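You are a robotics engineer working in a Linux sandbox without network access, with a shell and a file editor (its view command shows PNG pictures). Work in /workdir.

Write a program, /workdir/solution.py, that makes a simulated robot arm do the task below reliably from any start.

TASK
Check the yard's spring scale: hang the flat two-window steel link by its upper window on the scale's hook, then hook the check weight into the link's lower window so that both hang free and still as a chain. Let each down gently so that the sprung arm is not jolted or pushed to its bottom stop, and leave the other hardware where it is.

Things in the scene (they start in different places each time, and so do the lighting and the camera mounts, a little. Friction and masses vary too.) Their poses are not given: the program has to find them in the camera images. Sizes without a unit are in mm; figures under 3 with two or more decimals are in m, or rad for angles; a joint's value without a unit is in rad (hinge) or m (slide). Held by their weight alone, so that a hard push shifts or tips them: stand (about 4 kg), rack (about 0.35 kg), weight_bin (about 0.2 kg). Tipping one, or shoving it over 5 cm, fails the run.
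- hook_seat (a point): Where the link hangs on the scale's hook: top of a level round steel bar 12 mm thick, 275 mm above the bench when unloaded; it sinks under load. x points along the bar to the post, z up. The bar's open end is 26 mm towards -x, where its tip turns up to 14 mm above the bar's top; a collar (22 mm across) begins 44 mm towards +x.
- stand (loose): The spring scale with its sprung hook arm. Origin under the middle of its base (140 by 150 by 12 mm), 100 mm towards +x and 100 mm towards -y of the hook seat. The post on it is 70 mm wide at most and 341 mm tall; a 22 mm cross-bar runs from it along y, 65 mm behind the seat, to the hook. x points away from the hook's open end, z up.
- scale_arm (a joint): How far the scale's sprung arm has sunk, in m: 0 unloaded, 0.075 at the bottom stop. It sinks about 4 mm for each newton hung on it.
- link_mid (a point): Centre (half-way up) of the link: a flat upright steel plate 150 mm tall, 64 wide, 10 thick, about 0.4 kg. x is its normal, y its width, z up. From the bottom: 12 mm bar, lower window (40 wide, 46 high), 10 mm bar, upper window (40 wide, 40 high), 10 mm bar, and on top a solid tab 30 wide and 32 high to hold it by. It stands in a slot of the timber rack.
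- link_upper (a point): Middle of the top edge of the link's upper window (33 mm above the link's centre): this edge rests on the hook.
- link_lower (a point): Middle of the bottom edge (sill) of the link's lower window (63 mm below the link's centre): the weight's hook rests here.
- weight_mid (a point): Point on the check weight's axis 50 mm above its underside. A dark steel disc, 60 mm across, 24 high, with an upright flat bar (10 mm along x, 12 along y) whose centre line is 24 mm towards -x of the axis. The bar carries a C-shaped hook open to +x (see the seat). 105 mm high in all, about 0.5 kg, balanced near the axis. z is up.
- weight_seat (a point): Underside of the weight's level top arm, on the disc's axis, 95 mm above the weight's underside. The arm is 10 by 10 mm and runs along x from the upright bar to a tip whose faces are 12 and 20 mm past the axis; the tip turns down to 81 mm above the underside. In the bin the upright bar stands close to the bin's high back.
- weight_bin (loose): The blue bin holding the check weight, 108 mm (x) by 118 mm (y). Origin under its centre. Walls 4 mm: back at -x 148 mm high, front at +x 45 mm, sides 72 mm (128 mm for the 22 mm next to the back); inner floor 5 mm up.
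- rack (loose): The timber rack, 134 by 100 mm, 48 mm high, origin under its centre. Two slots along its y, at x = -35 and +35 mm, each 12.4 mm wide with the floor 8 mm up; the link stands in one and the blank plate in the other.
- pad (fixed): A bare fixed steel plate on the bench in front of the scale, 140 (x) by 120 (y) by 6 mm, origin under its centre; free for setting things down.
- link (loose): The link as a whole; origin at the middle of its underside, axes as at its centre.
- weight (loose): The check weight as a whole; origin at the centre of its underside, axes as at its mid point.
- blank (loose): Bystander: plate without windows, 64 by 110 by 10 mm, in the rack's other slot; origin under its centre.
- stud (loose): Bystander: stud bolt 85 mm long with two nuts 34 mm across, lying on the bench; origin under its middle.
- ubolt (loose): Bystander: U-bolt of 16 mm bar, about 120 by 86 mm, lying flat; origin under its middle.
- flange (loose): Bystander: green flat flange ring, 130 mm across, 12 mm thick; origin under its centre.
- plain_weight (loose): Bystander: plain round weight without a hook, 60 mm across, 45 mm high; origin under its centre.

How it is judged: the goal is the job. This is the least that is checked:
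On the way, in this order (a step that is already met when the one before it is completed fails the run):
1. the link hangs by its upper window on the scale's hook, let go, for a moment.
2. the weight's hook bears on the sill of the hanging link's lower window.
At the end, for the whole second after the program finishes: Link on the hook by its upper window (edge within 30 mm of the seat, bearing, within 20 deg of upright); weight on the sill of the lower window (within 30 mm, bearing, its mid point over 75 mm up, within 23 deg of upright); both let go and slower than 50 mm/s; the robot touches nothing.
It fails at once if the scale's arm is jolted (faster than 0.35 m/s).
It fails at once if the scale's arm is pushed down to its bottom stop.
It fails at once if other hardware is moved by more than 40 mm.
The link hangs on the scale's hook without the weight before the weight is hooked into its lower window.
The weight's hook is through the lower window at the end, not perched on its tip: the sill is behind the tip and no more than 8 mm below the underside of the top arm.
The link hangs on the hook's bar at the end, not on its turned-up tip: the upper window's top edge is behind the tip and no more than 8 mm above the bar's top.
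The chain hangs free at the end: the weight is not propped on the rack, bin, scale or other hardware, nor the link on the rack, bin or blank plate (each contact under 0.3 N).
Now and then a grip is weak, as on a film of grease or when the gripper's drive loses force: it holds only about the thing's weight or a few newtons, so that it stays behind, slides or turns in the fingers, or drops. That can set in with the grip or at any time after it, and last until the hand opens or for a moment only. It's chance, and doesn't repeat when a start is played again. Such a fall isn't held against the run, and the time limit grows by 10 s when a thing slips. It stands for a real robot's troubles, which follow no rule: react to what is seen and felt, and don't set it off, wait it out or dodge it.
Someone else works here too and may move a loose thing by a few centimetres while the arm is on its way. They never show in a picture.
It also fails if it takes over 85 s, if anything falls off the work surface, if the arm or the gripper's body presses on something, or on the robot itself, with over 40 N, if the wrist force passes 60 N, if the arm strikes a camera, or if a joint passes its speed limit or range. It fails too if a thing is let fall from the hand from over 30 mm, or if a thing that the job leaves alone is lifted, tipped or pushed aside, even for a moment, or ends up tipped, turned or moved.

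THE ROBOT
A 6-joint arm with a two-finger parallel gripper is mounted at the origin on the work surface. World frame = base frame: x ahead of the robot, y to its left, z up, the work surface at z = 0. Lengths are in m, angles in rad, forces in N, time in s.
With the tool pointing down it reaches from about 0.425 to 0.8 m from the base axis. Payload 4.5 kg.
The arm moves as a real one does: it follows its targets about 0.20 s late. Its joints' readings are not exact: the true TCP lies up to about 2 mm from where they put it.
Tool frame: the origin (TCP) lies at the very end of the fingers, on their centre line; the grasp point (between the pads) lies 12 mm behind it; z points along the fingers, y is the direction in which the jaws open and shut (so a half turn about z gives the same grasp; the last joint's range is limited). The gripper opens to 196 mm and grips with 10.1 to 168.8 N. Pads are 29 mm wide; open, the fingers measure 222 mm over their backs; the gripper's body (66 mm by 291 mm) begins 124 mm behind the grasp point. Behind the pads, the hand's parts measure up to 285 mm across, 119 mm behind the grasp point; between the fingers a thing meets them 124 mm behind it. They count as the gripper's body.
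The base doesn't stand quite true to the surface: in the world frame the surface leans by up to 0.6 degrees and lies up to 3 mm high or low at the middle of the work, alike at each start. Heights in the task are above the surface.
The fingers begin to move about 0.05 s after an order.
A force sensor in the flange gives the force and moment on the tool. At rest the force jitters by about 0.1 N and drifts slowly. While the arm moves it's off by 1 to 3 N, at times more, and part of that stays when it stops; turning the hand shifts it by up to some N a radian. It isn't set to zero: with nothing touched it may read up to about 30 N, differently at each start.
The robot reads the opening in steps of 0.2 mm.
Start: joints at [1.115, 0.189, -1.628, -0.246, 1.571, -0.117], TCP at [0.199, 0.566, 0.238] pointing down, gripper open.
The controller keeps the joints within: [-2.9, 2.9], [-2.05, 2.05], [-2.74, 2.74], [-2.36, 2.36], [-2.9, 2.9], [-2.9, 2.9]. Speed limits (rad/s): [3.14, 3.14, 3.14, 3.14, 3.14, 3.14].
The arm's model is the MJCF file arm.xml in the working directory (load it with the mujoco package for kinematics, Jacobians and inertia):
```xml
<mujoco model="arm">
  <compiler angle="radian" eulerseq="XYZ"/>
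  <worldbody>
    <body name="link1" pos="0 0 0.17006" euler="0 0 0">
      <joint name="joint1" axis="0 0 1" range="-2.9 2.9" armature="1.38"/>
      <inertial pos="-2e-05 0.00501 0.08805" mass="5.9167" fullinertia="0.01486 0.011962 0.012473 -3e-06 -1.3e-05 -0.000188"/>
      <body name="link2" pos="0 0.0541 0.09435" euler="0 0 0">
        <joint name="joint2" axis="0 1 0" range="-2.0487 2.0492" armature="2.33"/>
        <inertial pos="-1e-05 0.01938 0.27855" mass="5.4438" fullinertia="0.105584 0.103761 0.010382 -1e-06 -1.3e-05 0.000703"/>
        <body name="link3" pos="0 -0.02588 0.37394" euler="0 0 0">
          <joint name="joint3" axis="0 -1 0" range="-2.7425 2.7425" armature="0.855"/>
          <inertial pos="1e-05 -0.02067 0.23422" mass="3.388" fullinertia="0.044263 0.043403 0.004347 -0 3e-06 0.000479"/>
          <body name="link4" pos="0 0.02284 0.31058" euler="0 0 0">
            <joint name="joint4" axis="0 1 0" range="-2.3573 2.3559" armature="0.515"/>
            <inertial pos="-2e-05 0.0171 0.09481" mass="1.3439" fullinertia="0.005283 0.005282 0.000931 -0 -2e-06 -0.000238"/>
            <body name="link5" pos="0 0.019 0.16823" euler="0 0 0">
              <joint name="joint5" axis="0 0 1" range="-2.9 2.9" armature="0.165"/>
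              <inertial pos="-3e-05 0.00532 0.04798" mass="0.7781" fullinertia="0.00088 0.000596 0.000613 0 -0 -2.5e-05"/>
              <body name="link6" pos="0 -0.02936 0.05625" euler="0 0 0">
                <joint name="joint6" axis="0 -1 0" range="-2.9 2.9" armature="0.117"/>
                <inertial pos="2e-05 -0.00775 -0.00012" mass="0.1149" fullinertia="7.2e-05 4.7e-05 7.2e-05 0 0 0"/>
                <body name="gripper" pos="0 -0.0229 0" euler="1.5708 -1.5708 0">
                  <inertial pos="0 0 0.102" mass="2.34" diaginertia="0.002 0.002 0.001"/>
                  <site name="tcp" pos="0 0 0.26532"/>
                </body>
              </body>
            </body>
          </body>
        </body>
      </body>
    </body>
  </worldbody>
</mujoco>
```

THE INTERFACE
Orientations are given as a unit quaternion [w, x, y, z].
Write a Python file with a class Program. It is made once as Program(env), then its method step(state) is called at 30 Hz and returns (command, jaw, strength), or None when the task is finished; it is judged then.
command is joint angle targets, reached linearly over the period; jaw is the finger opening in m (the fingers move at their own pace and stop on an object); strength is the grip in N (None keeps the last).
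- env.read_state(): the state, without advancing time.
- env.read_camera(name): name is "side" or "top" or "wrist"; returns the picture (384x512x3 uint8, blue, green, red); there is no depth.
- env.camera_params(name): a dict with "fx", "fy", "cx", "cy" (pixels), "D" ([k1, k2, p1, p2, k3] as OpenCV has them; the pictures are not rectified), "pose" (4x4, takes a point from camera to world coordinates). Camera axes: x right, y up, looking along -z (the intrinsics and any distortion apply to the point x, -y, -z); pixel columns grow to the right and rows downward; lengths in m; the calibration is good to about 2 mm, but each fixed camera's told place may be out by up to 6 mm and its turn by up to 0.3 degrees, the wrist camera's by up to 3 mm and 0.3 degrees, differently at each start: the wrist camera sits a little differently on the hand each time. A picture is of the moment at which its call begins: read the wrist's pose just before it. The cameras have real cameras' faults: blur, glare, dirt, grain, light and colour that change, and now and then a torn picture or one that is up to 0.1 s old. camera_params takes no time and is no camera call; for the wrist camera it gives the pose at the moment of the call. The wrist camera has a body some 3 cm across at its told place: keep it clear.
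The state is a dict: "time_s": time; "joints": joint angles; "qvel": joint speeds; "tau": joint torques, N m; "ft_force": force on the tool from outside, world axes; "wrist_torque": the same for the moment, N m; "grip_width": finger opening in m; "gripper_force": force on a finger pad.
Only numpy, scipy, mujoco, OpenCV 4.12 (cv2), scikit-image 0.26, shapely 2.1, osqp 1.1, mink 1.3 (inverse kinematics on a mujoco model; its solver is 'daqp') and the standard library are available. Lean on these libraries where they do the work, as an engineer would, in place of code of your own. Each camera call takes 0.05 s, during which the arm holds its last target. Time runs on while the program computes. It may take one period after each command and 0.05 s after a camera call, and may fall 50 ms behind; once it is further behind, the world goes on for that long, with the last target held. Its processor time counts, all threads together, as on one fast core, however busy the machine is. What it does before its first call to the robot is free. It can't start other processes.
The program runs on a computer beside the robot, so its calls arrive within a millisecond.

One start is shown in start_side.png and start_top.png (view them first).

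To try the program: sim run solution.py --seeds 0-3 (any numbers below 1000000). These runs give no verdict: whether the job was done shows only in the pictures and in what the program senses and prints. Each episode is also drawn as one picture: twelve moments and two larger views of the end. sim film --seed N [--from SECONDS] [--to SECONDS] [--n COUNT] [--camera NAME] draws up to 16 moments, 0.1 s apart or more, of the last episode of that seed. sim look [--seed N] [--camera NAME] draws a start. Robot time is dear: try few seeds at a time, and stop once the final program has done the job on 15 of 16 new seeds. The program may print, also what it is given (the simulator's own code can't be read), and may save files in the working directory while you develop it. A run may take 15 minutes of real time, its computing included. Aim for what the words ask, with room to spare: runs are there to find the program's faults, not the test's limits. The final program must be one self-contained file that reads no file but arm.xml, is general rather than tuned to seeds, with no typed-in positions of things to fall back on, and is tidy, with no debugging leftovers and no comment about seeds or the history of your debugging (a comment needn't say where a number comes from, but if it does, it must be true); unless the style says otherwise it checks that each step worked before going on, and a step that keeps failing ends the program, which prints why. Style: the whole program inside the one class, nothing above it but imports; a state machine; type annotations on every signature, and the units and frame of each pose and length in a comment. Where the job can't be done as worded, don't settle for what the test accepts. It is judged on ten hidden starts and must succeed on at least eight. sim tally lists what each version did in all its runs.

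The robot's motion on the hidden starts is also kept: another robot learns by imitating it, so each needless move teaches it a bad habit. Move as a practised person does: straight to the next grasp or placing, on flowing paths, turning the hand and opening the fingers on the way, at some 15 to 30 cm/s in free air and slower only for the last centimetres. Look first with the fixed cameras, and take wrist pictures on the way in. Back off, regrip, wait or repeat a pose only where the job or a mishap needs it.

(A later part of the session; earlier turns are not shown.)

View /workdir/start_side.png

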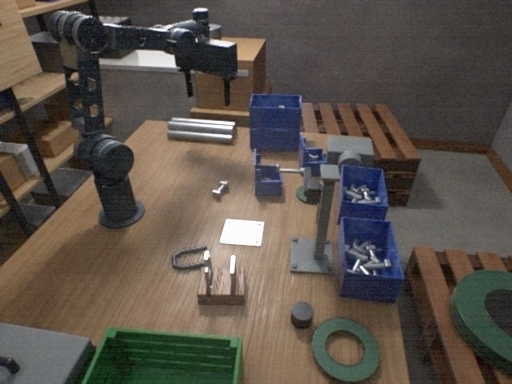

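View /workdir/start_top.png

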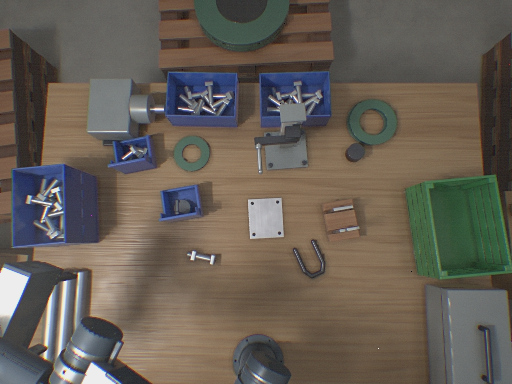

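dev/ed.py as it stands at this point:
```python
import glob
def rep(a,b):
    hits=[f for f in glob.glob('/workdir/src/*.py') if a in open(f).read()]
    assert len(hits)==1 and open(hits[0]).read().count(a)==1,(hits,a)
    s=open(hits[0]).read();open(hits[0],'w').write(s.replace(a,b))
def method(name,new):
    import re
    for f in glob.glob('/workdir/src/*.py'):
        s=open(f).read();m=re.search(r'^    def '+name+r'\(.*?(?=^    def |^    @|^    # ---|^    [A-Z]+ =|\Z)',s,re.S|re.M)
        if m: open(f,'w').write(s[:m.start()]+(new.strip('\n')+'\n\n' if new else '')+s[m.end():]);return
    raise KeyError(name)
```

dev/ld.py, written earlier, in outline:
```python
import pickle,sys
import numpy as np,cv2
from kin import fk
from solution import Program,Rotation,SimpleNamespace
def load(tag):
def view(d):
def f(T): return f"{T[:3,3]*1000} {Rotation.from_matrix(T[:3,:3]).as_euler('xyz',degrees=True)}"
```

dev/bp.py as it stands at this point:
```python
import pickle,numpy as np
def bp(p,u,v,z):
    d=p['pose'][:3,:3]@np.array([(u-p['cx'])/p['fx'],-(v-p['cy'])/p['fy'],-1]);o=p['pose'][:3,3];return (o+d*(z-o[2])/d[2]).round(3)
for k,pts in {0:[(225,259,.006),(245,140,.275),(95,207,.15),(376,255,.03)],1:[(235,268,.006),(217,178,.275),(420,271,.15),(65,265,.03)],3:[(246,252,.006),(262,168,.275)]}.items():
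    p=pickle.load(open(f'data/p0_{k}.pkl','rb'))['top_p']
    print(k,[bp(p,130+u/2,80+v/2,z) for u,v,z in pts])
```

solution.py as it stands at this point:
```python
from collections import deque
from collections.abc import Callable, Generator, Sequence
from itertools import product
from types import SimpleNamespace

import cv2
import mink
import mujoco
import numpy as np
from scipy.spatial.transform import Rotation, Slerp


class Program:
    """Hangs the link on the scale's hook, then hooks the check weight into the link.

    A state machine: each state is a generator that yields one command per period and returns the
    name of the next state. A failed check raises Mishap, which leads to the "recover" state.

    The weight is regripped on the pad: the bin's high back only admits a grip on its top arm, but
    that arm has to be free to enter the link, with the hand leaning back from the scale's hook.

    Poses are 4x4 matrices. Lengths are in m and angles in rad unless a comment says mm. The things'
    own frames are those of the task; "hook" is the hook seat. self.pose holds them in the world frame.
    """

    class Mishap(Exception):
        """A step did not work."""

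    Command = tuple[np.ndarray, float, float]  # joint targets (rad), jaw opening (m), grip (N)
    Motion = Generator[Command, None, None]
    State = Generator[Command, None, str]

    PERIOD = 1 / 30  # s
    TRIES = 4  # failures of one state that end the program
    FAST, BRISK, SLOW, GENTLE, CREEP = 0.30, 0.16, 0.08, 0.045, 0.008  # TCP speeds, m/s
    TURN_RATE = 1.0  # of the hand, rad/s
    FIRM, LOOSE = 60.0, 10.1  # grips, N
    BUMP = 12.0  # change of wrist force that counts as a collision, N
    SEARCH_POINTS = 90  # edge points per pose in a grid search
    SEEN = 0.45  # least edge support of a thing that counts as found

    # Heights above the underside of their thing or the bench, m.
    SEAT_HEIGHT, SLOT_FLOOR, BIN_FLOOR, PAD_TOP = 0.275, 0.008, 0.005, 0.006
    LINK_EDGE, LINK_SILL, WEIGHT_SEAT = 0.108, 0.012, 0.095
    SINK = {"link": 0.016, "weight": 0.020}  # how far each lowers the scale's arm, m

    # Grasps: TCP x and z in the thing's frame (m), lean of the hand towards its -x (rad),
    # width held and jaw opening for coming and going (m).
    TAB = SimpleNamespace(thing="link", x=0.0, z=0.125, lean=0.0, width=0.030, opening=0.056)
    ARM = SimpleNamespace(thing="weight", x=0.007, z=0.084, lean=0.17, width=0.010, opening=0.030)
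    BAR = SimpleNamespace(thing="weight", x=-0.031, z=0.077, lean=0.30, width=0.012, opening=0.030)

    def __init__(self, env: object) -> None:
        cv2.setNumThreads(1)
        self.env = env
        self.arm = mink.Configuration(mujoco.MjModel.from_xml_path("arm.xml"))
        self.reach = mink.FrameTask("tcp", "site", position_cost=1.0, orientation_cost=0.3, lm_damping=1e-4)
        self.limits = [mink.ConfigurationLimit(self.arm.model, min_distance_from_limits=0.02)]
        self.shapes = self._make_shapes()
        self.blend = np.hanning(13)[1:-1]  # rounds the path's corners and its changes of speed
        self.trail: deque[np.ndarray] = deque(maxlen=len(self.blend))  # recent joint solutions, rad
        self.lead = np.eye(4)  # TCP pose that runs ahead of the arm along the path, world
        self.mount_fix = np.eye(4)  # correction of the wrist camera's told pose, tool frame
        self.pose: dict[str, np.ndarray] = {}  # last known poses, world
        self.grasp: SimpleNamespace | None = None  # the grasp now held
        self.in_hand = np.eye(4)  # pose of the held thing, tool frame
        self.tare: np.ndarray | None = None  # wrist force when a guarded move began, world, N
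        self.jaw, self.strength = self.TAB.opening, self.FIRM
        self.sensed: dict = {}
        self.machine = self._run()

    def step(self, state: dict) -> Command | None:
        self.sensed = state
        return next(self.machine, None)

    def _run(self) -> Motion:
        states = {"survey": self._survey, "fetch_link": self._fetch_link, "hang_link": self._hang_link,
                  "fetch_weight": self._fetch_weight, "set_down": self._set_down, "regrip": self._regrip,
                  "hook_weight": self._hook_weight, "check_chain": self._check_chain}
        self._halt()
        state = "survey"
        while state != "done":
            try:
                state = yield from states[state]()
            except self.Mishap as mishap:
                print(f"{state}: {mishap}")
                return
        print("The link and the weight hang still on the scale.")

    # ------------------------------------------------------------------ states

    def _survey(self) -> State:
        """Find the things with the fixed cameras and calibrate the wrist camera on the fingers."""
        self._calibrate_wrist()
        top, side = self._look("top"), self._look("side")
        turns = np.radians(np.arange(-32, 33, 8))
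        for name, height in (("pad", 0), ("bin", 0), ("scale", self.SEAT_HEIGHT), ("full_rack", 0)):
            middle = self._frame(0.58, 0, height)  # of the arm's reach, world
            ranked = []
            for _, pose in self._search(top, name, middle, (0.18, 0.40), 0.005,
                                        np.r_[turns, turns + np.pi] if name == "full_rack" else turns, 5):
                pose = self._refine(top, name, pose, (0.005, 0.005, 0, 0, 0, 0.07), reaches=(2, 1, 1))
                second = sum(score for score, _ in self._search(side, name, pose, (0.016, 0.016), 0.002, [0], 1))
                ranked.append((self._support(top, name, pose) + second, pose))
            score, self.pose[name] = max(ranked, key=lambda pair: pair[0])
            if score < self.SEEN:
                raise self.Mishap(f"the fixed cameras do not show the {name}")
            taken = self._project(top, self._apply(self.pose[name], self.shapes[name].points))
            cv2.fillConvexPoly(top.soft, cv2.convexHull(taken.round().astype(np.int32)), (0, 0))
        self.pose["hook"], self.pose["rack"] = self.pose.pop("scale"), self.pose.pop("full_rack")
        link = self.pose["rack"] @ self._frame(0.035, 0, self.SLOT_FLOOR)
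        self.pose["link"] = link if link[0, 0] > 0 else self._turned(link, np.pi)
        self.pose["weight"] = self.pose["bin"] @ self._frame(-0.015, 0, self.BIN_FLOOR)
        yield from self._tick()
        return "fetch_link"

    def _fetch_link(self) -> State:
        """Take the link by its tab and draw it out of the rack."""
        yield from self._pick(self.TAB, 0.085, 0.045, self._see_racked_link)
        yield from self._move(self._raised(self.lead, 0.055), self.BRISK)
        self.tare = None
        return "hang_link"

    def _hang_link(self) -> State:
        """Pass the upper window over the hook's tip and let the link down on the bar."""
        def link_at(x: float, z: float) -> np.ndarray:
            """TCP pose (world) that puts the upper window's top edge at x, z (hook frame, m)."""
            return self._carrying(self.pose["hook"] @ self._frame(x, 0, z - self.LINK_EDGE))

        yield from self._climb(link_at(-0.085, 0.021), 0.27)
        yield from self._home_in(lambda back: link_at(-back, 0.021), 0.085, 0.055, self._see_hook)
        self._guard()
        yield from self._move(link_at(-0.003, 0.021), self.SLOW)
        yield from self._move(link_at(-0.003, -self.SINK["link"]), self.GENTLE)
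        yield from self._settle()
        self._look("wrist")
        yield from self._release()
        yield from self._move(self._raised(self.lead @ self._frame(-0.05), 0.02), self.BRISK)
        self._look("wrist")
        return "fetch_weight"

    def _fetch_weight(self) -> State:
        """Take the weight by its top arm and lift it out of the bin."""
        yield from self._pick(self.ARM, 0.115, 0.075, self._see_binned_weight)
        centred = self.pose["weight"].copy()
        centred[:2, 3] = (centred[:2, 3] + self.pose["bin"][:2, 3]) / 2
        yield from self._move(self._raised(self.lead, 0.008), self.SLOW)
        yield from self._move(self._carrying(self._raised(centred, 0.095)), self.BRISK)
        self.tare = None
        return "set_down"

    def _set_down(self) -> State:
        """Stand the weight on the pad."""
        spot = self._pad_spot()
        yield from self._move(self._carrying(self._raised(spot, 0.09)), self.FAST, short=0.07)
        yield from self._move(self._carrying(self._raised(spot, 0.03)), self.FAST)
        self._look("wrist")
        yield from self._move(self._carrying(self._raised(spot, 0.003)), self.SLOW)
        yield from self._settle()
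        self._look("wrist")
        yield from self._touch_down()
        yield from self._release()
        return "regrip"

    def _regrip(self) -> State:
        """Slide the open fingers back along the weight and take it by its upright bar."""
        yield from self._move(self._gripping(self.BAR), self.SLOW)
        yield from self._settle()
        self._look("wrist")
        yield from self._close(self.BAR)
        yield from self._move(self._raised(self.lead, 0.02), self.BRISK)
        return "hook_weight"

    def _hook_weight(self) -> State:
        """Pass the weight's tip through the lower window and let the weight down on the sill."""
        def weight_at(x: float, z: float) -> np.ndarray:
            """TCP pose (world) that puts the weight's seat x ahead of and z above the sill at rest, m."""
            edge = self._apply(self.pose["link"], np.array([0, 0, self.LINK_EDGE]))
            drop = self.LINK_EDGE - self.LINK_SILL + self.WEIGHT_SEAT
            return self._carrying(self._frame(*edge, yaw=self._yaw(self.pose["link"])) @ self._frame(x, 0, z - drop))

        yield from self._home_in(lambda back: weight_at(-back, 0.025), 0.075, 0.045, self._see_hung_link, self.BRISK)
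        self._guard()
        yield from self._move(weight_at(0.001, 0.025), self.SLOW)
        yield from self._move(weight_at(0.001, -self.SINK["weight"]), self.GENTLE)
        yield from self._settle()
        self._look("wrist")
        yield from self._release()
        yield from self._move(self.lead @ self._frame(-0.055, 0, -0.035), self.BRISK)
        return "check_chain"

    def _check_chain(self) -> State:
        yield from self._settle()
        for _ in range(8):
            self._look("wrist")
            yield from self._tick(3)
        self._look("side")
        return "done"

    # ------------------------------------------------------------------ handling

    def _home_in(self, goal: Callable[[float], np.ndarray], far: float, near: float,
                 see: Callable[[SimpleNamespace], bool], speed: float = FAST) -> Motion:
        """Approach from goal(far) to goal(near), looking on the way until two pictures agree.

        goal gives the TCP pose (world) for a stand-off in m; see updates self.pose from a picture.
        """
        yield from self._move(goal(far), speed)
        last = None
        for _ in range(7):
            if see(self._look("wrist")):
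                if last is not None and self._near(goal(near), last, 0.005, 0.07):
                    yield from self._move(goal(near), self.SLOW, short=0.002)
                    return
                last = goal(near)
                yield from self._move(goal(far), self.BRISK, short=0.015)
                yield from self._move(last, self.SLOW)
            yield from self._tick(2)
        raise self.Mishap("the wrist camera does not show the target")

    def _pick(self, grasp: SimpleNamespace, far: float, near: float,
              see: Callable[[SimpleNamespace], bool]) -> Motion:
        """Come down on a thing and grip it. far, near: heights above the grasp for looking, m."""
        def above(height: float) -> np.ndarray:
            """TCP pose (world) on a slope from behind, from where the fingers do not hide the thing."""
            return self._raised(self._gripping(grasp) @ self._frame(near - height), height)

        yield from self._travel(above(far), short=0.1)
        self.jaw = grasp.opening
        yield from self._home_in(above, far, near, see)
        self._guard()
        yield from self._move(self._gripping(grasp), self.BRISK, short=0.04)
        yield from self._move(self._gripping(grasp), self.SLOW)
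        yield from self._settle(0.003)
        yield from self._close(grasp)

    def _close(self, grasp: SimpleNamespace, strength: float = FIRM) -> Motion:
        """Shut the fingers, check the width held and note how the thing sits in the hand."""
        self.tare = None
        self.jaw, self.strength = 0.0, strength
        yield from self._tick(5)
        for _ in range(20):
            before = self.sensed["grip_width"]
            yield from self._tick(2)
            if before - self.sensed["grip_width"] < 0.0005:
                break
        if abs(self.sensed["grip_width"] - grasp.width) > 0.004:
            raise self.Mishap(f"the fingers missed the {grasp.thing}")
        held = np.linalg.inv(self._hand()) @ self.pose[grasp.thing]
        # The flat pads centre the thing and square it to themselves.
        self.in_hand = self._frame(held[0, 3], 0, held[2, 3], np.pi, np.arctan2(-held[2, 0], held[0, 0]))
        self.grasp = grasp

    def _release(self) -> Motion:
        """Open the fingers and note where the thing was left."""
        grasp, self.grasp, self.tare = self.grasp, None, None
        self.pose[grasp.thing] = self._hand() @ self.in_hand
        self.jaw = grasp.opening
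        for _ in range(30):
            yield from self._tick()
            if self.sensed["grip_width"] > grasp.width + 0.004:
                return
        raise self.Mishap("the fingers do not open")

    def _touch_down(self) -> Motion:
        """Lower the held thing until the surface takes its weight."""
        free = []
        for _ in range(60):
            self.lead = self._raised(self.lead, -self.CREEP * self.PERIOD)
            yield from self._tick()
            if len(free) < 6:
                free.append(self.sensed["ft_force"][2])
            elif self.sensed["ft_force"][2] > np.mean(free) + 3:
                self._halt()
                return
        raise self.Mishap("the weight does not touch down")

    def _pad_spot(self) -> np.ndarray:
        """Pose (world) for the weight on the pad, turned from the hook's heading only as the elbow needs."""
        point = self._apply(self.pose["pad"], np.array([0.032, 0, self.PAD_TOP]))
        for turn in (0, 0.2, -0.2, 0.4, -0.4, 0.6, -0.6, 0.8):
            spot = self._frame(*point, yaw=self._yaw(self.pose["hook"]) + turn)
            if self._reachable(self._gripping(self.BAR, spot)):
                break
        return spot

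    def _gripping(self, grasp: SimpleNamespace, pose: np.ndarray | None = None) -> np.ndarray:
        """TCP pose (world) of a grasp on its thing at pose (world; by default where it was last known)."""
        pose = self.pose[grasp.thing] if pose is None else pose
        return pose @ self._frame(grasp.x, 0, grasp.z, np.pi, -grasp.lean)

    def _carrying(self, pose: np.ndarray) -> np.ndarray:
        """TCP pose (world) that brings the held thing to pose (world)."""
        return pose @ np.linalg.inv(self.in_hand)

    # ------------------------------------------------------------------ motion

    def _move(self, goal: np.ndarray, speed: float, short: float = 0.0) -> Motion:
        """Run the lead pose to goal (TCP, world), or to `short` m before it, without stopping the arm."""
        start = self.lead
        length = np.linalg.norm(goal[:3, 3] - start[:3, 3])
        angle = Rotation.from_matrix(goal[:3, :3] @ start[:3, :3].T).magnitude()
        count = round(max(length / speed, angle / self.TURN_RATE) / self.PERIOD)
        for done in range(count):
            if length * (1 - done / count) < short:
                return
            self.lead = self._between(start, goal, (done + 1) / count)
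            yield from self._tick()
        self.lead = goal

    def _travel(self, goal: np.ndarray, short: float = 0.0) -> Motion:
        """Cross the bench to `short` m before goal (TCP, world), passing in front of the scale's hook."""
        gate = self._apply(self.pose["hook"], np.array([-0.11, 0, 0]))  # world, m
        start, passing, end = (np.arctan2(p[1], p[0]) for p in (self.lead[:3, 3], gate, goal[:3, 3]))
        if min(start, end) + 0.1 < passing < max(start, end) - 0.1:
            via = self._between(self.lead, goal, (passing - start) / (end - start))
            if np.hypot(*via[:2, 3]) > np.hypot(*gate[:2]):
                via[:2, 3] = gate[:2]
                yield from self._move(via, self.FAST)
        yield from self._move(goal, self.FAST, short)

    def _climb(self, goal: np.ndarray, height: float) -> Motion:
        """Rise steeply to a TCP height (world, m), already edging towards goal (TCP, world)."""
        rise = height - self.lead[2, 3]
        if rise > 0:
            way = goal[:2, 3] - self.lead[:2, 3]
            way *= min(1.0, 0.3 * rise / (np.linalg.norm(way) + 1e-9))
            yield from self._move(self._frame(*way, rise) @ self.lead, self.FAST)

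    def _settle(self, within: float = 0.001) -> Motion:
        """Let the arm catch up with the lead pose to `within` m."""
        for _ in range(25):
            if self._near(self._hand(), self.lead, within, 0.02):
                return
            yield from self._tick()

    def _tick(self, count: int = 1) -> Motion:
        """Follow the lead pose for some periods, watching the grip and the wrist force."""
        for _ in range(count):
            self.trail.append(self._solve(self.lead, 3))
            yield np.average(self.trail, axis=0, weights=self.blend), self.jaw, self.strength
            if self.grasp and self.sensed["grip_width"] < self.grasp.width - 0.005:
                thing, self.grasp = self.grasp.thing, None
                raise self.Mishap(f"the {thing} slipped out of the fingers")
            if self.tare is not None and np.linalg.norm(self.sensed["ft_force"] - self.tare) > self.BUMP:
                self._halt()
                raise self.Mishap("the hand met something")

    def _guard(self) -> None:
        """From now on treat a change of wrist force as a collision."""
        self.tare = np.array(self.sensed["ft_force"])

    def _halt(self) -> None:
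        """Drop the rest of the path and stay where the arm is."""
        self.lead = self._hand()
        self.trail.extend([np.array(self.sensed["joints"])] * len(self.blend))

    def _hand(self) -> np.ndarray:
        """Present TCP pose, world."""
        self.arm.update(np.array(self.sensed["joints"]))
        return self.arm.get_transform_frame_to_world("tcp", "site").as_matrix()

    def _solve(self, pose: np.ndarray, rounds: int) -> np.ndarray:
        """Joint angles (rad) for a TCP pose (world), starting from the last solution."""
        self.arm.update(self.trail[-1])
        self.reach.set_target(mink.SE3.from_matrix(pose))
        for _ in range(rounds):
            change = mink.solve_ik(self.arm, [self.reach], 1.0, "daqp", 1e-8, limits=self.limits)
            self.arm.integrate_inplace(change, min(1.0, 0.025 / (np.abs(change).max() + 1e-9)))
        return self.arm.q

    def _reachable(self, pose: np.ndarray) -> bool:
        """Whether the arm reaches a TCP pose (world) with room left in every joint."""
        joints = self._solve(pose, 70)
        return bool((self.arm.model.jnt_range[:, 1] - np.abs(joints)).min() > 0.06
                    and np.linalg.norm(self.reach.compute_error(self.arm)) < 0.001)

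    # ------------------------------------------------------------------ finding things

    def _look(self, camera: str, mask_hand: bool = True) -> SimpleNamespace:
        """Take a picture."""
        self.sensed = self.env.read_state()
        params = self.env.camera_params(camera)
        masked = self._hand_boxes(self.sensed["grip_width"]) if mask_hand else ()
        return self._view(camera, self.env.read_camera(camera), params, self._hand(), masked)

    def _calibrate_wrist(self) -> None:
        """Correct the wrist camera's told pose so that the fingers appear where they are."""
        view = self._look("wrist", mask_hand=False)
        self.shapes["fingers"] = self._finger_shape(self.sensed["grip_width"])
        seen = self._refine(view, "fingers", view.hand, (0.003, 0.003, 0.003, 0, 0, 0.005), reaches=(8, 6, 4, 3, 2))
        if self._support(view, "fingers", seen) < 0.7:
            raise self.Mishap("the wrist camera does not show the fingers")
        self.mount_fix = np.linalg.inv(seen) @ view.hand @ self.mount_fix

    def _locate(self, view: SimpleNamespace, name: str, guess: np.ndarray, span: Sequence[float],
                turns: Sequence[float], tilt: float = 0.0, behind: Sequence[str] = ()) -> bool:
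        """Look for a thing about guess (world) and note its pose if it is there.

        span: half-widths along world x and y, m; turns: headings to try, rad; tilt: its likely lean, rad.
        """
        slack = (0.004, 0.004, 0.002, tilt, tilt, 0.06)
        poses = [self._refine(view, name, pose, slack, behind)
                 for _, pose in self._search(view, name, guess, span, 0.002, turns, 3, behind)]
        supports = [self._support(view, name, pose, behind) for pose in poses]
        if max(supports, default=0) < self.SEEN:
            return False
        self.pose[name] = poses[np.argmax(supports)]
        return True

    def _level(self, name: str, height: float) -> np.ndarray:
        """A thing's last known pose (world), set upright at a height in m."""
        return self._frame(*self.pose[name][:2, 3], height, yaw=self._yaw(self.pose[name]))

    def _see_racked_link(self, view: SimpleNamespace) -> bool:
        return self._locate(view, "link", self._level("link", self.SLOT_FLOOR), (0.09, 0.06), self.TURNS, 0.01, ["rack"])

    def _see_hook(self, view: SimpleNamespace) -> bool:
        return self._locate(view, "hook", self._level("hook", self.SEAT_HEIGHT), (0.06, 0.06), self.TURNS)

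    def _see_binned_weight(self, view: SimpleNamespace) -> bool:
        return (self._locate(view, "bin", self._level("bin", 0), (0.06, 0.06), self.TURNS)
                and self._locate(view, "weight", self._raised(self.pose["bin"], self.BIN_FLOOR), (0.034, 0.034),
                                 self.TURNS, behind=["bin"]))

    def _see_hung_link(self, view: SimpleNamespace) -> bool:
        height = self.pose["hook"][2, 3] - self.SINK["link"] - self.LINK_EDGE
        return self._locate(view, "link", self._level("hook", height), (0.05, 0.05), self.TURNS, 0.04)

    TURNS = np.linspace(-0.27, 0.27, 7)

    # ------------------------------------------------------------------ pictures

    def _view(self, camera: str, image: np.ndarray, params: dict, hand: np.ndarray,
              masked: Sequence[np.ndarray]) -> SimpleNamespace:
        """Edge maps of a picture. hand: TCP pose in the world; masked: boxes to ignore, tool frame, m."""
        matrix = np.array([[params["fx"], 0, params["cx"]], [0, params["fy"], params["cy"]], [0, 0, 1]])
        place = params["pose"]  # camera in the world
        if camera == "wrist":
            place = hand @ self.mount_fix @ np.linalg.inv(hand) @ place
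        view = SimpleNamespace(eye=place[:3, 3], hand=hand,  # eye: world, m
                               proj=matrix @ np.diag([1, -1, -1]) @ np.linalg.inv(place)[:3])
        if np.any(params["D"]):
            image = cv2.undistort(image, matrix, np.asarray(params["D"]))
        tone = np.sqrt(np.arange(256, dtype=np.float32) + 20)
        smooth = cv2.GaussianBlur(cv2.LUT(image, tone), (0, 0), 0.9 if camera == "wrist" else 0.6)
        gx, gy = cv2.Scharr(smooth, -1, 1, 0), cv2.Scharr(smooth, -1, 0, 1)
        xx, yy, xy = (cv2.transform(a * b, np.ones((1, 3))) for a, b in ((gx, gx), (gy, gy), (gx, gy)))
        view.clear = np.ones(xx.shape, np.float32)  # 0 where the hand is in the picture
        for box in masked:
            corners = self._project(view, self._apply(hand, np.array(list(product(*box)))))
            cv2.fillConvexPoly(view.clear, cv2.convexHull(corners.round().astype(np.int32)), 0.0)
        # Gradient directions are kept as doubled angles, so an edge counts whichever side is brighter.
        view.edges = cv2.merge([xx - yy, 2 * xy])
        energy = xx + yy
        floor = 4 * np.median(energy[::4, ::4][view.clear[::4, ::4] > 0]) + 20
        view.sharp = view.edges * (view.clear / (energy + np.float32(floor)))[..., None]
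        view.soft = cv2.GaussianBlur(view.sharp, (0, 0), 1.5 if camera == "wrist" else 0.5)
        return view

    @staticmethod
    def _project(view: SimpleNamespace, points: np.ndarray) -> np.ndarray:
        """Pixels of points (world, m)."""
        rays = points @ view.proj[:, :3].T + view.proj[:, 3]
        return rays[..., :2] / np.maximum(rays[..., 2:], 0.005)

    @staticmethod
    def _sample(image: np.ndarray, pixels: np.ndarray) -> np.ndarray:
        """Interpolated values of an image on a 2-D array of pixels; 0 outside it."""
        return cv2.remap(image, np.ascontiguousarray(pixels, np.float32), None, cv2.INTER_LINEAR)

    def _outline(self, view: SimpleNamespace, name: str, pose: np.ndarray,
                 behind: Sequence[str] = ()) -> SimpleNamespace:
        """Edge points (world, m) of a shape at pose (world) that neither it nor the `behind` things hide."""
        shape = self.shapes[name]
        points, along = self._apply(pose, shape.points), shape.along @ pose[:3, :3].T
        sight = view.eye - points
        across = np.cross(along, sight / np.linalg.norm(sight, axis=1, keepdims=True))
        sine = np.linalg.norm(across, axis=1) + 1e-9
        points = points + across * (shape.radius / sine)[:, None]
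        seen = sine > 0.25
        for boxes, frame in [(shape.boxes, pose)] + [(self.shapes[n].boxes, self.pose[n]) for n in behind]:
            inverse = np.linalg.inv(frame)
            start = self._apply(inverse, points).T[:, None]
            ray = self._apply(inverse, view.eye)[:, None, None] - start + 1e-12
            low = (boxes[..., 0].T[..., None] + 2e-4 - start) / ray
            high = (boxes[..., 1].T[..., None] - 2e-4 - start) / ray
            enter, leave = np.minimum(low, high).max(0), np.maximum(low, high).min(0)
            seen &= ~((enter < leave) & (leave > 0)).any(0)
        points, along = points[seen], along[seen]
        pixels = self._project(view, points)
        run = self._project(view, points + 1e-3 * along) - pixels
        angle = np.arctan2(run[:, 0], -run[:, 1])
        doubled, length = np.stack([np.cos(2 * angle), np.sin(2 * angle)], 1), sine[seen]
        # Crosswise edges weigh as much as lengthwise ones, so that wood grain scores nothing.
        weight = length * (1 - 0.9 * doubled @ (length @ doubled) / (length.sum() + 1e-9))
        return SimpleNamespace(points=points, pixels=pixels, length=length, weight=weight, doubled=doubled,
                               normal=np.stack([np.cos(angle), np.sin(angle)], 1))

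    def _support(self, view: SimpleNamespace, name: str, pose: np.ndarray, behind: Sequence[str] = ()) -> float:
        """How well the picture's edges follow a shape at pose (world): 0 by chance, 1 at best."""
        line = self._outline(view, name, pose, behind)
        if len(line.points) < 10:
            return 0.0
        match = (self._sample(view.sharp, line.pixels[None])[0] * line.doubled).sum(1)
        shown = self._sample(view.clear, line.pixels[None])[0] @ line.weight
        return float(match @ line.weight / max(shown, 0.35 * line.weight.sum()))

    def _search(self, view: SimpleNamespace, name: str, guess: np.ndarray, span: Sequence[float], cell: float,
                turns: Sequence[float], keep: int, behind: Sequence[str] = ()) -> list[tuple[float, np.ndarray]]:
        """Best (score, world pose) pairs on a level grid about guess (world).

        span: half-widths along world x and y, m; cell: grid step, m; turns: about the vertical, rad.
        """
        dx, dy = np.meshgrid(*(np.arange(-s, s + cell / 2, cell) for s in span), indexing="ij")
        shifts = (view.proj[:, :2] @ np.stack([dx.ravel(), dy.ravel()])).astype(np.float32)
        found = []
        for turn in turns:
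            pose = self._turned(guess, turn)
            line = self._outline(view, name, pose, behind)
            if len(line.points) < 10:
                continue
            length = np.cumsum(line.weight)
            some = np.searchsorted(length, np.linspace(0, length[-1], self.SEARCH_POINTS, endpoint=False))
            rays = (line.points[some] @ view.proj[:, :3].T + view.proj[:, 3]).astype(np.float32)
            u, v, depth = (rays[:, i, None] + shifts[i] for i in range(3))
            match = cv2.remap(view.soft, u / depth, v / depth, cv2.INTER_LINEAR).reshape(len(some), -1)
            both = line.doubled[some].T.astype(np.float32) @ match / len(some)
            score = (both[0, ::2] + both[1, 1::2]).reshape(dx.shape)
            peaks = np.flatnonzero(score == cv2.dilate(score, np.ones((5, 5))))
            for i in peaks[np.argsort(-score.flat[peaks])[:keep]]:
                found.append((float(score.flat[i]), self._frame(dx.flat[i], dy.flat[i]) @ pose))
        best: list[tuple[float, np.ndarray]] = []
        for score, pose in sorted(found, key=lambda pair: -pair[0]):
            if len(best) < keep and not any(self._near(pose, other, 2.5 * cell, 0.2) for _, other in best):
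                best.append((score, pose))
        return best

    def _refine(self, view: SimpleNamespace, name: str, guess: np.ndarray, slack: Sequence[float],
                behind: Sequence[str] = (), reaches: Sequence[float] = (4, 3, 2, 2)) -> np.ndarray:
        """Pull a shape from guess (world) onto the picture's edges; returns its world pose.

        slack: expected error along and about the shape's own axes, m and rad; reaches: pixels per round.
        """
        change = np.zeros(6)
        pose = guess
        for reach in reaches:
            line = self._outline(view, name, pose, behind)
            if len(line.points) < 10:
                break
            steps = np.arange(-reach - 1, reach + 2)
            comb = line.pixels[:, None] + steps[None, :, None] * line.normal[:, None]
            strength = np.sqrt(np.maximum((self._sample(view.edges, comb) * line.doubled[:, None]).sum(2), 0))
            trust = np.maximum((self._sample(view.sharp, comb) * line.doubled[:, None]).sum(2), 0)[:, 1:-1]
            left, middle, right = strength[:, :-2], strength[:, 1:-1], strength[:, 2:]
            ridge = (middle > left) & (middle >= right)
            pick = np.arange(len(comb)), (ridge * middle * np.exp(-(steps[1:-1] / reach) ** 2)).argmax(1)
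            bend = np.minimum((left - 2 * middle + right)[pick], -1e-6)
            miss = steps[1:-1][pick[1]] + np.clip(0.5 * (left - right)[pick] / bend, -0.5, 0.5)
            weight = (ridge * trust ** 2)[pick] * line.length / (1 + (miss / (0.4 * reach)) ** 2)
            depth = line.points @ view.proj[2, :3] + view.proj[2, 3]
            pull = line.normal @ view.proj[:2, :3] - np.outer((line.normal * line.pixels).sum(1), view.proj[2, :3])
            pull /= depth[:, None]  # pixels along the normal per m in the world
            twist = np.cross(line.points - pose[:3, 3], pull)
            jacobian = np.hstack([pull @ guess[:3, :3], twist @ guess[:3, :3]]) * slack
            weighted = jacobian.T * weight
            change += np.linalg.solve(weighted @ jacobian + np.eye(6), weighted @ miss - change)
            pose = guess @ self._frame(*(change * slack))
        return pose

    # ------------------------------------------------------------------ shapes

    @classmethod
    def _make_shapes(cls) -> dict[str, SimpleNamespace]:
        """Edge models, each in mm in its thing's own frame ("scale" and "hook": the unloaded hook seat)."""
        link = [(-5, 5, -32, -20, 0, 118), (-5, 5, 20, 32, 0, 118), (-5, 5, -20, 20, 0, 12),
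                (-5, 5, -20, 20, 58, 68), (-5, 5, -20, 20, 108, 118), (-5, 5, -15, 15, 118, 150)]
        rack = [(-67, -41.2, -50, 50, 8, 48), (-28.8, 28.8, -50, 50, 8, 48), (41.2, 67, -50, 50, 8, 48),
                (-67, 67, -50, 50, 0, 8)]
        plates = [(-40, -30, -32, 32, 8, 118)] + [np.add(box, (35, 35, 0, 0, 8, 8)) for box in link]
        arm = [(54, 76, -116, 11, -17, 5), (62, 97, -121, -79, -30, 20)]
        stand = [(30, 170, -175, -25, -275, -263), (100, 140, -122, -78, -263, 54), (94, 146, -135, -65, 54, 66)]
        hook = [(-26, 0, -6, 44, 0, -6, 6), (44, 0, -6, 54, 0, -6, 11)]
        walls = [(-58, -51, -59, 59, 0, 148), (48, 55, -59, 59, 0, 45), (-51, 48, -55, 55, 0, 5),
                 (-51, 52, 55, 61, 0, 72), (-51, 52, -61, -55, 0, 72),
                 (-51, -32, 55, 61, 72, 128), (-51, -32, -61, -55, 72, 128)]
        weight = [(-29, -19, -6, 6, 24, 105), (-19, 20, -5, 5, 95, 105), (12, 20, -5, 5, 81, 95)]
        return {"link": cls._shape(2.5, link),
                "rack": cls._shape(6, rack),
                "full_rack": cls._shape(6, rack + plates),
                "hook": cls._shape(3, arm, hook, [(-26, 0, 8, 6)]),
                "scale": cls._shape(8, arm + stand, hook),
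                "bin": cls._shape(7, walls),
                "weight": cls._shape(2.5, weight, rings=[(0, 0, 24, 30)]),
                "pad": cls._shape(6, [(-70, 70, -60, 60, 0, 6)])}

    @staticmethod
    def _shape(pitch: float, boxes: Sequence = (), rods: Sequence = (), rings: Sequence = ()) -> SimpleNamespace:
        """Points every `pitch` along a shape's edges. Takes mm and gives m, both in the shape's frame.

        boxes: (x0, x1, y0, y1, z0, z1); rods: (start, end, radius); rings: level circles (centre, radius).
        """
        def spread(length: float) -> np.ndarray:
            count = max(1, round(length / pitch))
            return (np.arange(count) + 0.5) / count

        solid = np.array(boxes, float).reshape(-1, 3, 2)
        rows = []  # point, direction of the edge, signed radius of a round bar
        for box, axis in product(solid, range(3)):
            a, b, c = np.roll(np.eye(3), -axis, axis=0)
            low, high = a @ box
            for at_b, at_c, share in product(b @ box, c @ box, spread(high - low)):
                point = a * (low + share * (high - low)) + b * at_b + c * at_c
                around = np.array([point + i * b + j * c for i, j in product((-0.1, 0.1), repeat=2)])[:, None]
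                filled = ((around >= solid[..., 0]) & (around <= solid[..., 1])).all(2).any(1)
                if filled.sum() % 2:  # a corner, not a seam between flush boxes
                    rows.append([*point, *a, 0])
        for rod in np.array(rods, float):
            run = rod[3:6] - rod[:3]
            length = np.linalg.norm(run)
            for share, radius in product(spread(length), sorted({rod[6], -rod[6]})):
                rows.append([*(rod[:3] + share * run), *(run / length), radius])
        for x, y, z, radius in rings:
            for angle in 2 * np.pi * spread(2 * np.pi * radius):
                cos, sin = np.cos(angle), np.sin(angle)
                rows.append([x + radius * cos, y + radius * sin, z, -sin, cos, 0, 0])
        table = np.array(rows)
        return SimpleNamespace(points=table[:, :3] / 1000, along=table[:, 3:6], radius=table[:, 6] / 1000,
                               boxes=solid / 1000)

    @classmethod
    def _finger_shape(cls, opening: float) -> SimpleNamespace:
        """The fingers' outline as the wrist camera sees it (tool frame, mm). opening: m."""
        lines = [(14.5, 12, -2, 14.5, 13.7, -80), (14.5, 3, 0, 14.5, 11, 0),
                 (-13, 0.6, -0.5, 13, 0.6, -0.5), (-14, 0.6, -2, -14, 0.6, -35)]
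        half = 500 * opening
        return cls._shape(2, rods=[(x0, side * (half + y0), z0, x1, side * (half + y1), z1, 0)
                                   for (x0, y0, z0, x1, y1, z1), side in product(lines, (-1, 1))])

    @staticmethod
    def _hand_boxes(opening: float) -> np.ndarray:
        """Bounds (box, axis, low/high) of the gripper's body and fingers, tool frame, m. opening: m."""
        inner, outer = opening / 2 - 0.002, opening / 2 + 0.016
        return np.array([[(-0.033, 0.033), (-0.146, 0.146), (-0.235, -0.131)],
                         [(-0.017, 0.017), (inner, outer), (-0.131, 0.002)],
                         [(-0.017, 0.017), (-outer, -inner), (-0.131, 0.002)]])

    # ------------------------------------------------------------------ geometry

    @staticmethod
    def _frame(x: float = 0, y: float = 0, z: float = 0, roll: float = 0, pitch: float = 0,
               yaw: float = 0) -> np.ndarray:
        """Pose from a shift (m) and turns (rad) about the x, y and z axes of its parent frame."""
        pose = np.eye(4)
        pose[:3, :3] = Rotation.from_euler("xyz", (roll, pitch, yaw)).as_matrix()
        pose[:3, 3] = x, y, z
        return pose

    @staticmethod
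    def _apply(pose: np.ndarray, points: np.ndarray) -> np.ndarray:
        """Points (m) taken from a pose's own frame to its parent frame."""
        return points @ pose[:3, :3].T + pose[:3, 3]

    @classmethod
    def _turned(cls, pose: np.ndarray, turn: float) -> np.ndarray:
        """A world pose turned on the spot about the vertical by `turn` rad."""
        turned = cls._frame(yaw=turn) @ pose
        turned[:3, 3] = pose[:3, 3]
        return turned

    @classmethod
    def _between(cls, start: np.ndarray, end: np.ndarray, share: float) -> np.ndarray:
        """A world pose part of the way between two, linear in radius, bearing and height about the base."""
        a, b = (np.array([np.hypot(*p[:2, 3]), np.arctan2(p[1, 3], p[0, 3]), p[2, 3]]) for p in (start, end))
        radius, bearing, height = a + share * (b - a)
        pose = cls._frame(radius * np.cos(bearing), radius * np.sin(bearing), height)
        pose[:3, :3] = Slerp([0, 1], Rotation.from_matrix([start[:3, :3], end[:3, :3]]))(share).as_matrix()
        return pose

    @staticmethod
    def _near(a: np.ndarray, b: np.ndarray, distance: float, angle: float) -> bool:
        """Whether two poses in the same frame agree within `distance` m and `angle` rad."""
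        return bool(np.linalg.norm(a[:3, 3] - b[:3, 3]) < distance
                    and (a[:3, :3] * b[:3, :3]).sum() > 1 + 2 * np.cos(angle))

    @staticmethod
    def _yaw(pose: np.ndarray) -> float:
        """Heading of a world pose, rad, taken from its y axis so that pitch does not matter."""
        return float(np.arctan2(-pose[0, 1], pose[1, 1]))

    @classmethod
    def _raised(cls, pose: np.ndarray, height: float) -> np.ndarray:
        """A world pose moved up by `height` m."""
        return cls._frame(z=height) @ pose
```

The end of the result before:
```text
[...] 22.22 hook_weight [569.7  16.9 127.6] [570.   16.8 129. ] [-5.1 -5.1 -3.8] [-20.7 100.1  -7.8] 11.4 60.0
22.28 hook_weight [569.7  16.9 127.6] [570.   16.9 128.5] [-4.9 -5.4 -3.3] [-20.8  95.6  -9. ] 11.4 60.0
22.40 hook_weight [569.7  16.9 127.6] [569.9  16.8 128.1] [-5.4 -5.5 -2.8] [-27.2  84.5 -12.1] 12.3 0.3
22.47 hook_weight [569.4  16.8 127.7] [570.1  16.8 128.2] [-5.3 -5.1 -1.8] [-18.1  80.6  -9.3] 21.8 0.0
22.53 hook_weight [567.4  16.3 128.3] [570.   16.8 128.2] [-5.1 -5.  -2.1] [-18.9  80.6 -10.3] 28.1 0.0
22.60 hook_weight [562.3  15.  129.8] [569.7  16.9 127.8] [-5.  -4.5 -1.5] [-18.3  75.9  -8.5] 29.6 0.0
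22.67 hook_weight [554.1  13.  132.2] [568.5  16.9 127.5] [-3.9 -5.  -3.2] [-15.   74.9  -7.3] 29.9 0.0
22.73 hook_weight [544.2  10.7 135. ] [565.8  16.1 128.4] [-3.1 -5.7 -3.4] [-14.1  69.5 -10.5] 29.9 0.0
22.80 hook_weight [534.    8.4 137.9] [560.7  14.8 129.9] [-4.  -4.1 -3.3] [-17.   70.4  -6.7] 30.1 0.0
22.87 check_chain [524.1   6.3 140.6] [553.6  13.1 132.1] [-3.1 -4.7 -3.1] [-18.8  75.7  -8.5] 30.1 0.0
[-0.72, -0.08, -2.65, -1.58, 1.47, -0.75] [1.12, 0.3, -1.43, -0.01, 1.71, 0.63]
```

```bash
cd /workdir/dev; python - <<'E'
from ed import *
rep('''        plates = [(-40, -30, -32, 32, 8, 118)] + [np.add(box, (35, 35, 0, 0, 8, 8)) for box in link]
''','''        plates = [(-40, -30, -32, 32, 8, 122), (30, 40, -32, 32, 8, 122)]
''')
rep('''                "rack": cls._shape(6, rack),
                "full_rack": cls._shape(6, rack + plates),''','''                "blank": cls._shape(2.5, [(-5, 5, -32, 32, 0, 110)]),
                "tab": cls._shape(2.5, link[-1:]),
                "rack": cls._shape(6, rack),
                "full_rack": cls._shape(6, rack + plates),''')
E
cd ..; cat src/*.py > solution.py; cat > dev/sv.py <<'E'
from ld import *
truth='fnfnnfffFnnn'.lower()
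for k in range(12):
  d=pickle.load(open(f'data/p0_{k}.pkl','rb'));H=fk(d['st']['joints'])
  for j in range(3):
    top,side=[p._view(n,d[n][j],d[n+'_p'],H,()) for n in('top','side')];turns=np.radians(np.arange(-30,31,6));o=''
    for name,h in (("pad", 0), ("bin", 0), ("scale", .275), ("full_rack", 0)):
        r=[]
        for _,T in p._search(top,name,p._frame(.58,0,h),(.18,.4),.005,turns,6):
            T=p._refine(top,name,T,(.005,.005,0,0,0,.07),reaches=(2,1,1));s,T2=p._search(side,name,T,(.016,.016),.002,[0],1)[0];r.append((p._support(top,name,T)+s,T,T2))
        r.sort(key=lambda a:-a[0]);T=r[0][1];o+=' %s %.2f/%.2f'%(name,r[0][0],max([a[0] for a in r if not p._near(a[1],T,.04,1)],default=0))
        cv2.fillConvexPoly(top.soft,cv2.convexHull(p._project(top,p._apply(T,p.shapes[name].points)).round().astype(np.int32)),(0,0))
    D=[]
    for v,R in((top,r[0][1]),(side,r[0][2])):
        p.pose['rack']=R
        for n in('link','tab','blank'):
            sc=[max(p._support(v,n,R@p._frame(x+dx,y,.008),['rack']) for y in np.arange(-.018,.019,.002) for dx in(-.0015,0,.0015)) for x in(.035,-.035)]
            D.append((sc[0]-sc[1])*(1 if n!='blank' else -1)*(1 if truth[k]=='f' else -1))
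    print(k,o,f(T),(np.array(D)*100).round().astype(int),round(sum(D),2))
E
OMP_NUM_THREADS=1 python dev/sv.py
```

```text
0  pad 1.67/1.07 bin 1.26/0.53 scale 1.14/0.27 full_rack 0.89/0.46 [530.3 249.7   0. ] [  0.    0.  -19.4] [ 0 18  6  8 18 22] 0.73
0  pad 1.67/1.07 bin 1.26/0.57 scale 1.14/0.27 full_rack 0.89/0.40 [530.3 249.8   0. ] [  0.    0.  -19.4] [ 0 17  7  8 18 23] 0.73
0  pad 1.67/1.07 bin 1.26/0.57 scale 1.14/0.28 full_rack 0.89/0.31 [530.3 249.7   0. ] [  0.    0.  -19.4] [ 0 18  7  8 18 23] 0.74
1  pad 1.70/1.00 bin 1.31/0.50 scale 1.13/0.35 full_rack 0.99/0.47 [ 504.7 -290.1    0. ] [0.  0.  1.5] [14 14  3 19 20 22] 0.92
1  pad 1.70/0.95 bin 1.32/0.49 scale 1.14/0.34 full_rack 1.00/0.45 [ 504.7 -290.     0. ] [0.  0.  1.5] [14 14  3 19 21 22] 0.92
1  pad 1.70/1.00 bin 1.31/0.49 scale 1.13/0.35 full_rack 1.00/0.47 [ 504.7 -290.1    0. ] [0.  0.  1.5] [14 14  3 19 20 22] 0.94
2  pad 1.67/1.01 bin 1.34/0.36 scale 1.21/0.18 full_rack 1.01/0.32 [504.1 285.8   0. ] [  0.    0.  -13.8] [-5  5 22 -3 15 17] 0.51
2  pad 1.71/1.01 bin 1.33/0.37 scale 1.23/0.23 full_rack 1.00/0.36 [504.1 285.8   0. ] [  0.   0. -14.] [-4  5 19  2 30 24] 0.76
2  pad 1.71/0.99 bin 1.34/0.37 scale 1.22/0.32 full_rack 1.01/0.34 [504.2 285.7   0. ] [  0.    0.  -13.8] [-7  4 24  1 30 24] 0.76
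3  pad 1.63/1.06 bin 1.36/0.46 scale 1.18/0.24 full_rack 0.75/0.38 [500.5 276.3   0. ] [ 0.   0.  -0.2] [16 23  9  4 18  0] 0.7
3  pad 1.63/1.05 bin 1.36/0.46 scale 1.18/0.34 full_rack 0.75/0.37 [500.6 276.3   0. ] [ 0.   0.  -0.2] [16 25  9  4 19  0] 0.72
3  pad 1.63/1.05 bin 1.35/0.46 scale 1.18/0.24 full_rack 0.75/0.37 [500.5 276.2   0. ] [ 0.   0.  -0.2] [16 23  9  3 18  1] 0.7
4  pad 1.45/1.12 bin 1.37/0.41 scale 1.13/0.37 full_rack 0.83/0.46 [534.6 271.5   0. ] [ 0.   0.  -7.5] [15  7  1  5  5  4] 0.36
4  pad 1.44/1.10 bin 1.36/0.40 scale 1.10/0.25 full_rack 0.80/0.47 [534.6 271.6   0. ] [ 0.   0.  -7.6] [15  6  1  1  7  8] 0.37
4  pad 1.44/1.10 bin 1.35/0.40 scale 1.11/0.24 full_rack 0.81/0.47 [534.6 271.5   0. ] [ 0.   0.  -7.6] [15  7  1 -2  3  5] 0.29
5  pad 1.20/0.97 bin 1.31/0.61 scale 1.18/0.44 full_rack 0.94/0.55 [501. 299.   0.] [  0.    0.  -10.9] [ 1 -1 22  6 20 19] 0.66
5  pad 1.20/0.96 bin 1.31/0.50 scale 1.18/0.43 full_rack 0.93/0.56 [501. 299.   0.] [  0.    0.  -10.9] [ 1  0 21  7 20 19] 0.68
5  pad 1.29/0.98 bin 1.33/0.60 scale 1.19/0.44 full_rack 0.93/0.55 [501. 299.   0.] [  0.    0.  -10.9] [ 1  0 22  6 18 22] 0.68
6  pad 1.66/1.00 bin 1.27/0.42 scale 1.09/0.25 full_rack 0.79/0.20 [469.  296.8   0. ] [ 0.   0.  13.7] [ 8 -7 15 -7  5 -6] 0.08
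6  pad 1.67/0.97 bin 1.26/0.41 scale 1.09/0.28 full_rack 0.79/0.23 [469.8 297.4   0. ] [ 0.   0.  13.3] [ 6 -3 12 -6  6 -7] 0.07
6  pad 1.66/0.97 bin 1.27/0.42 scale 1.10/0.25 full_rack 0.80/0.29 [469.4 297.7   0. ] [ 0.  0. 14.] [10  3 10 -2  6 -8] 0.19
7  pad 1.64/1.18 bin 1.33/0.48 scale 1.11/0.35 full_rack 0.90/0.38 [ 526.6 -276.1    0. ] [  0.    0.  -10.9] [13 10 29 19 23 24] 1.19
7  pad 1.64/1.18 bin 1.33/0.47 scale 1.11/0.33 full_rack 0.64/0.38 [ 525.1 -291.     0. ] [ 0.   0.  -7.1] [11 17 23 16 23 21] 1.1
7  pad 1.64/1.18 bin 1.33/0.48 scale 1.11/0.34 full_rack 0.90/0.38 [ 526.6 -276.1    0. ] [  0.    0.  -10.8] [13 10 30 19 22 24] 1.19
8  pad 1.77/1.02 bin 1.26/0.57 scale 1.05/0.39 full_rack 0.95/0.58 [484.4 256.3   0. ] [  0.    0.  -10.7] [ 5  4  4 -8  5 20] 0.3
8  pad 1.77/1.03 bin 1.25/0.57 scale 1.06/0.48 full_rack 0.96/0.59 [484.3 256.3   0. ] [  0.    0.  -10.7] [ 5  4  5 -8  6 21] 0.32
8  pad 1.77/1.02 bin 1.25/0.46 scale 1.04/0.48 full_rack 0.96/0.58 [484.3 256.3   0. ] [  0.    0.  -10.7] [ 4  4  4 -8  5 20] 0.29
9  pad 1.54/0.89 bin 1.19/0.53 scale 0.95/0.23 full_rack 0.81/0.30 [475.2 295.2   0. ] [  0.    0.  -17.9] [ 13   3 -13   4  20  38] 0.65
9  pad 1.43/0.89 bin 1.17/0.57 scale 0.95/0.30 full_rack 0.80/0.00 [475.  294.5   0. ] [  0.    0.  -17.6] [ 12   6 -13   2  21  39] 0.68
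9  pad 1.41/0.91 bin 1.18/0.53 scale 0.96/0.48 full_rack 0.81/0.21 [475.1 294.5   0. ] [  0.    0.  -17.7] [ 11   8 -13   3  21  39] 0.7
10  pad 1.79/1.01 bin 1.15/0.49 scale 1.12/0.42 full_rack 0.96/0.27 [ 524.5 -256.     0. ] [ 0.   0.  10.2] [10  3  6  3  6 33] 0.61
10  pad 1.79/1.00 bin 1.16/0.49 scale 1.11/0.53 full_rack 0.97/0.43 [ 524.5 -256.     0. ] [ 0.   0.  10.2] [11  3  5  2  6 33] 0.59
10  pad 1.79/1.00 bin 1.15/0.49 scale 1.11/0.53 full_rack 0.98/0.28 [ 524.5 -256.     0. ] [ 0.   0.  10.2] [10  3  8  3  7 34] 0.64
11  pad 1.72/1.11 bin 1.43/0.44 scale 1.23/0.46 full_rack 0.94/0.34 [ 530.1 -269.7    0. ] [0.  0.  0.6] [12  2 22 17 25  9] 0.88
11  pad 1.65/1.16 bin 1.43/0.45 scale 1.22/0.43 full_rack 0.93/0.43 [ 530.1 -269.7    0. ] [0.  0.  0.4] [10  1 24 14 17  6] 0.71
11  pad 1.70/1.11 bin 1.44/0.41 scale 1.22/0.44 full_rack 0.95/0.42 [ 530.3 -269.8    0. ] [0.  0.  0.6] [13  5 21 17 24 10] 0.9
```

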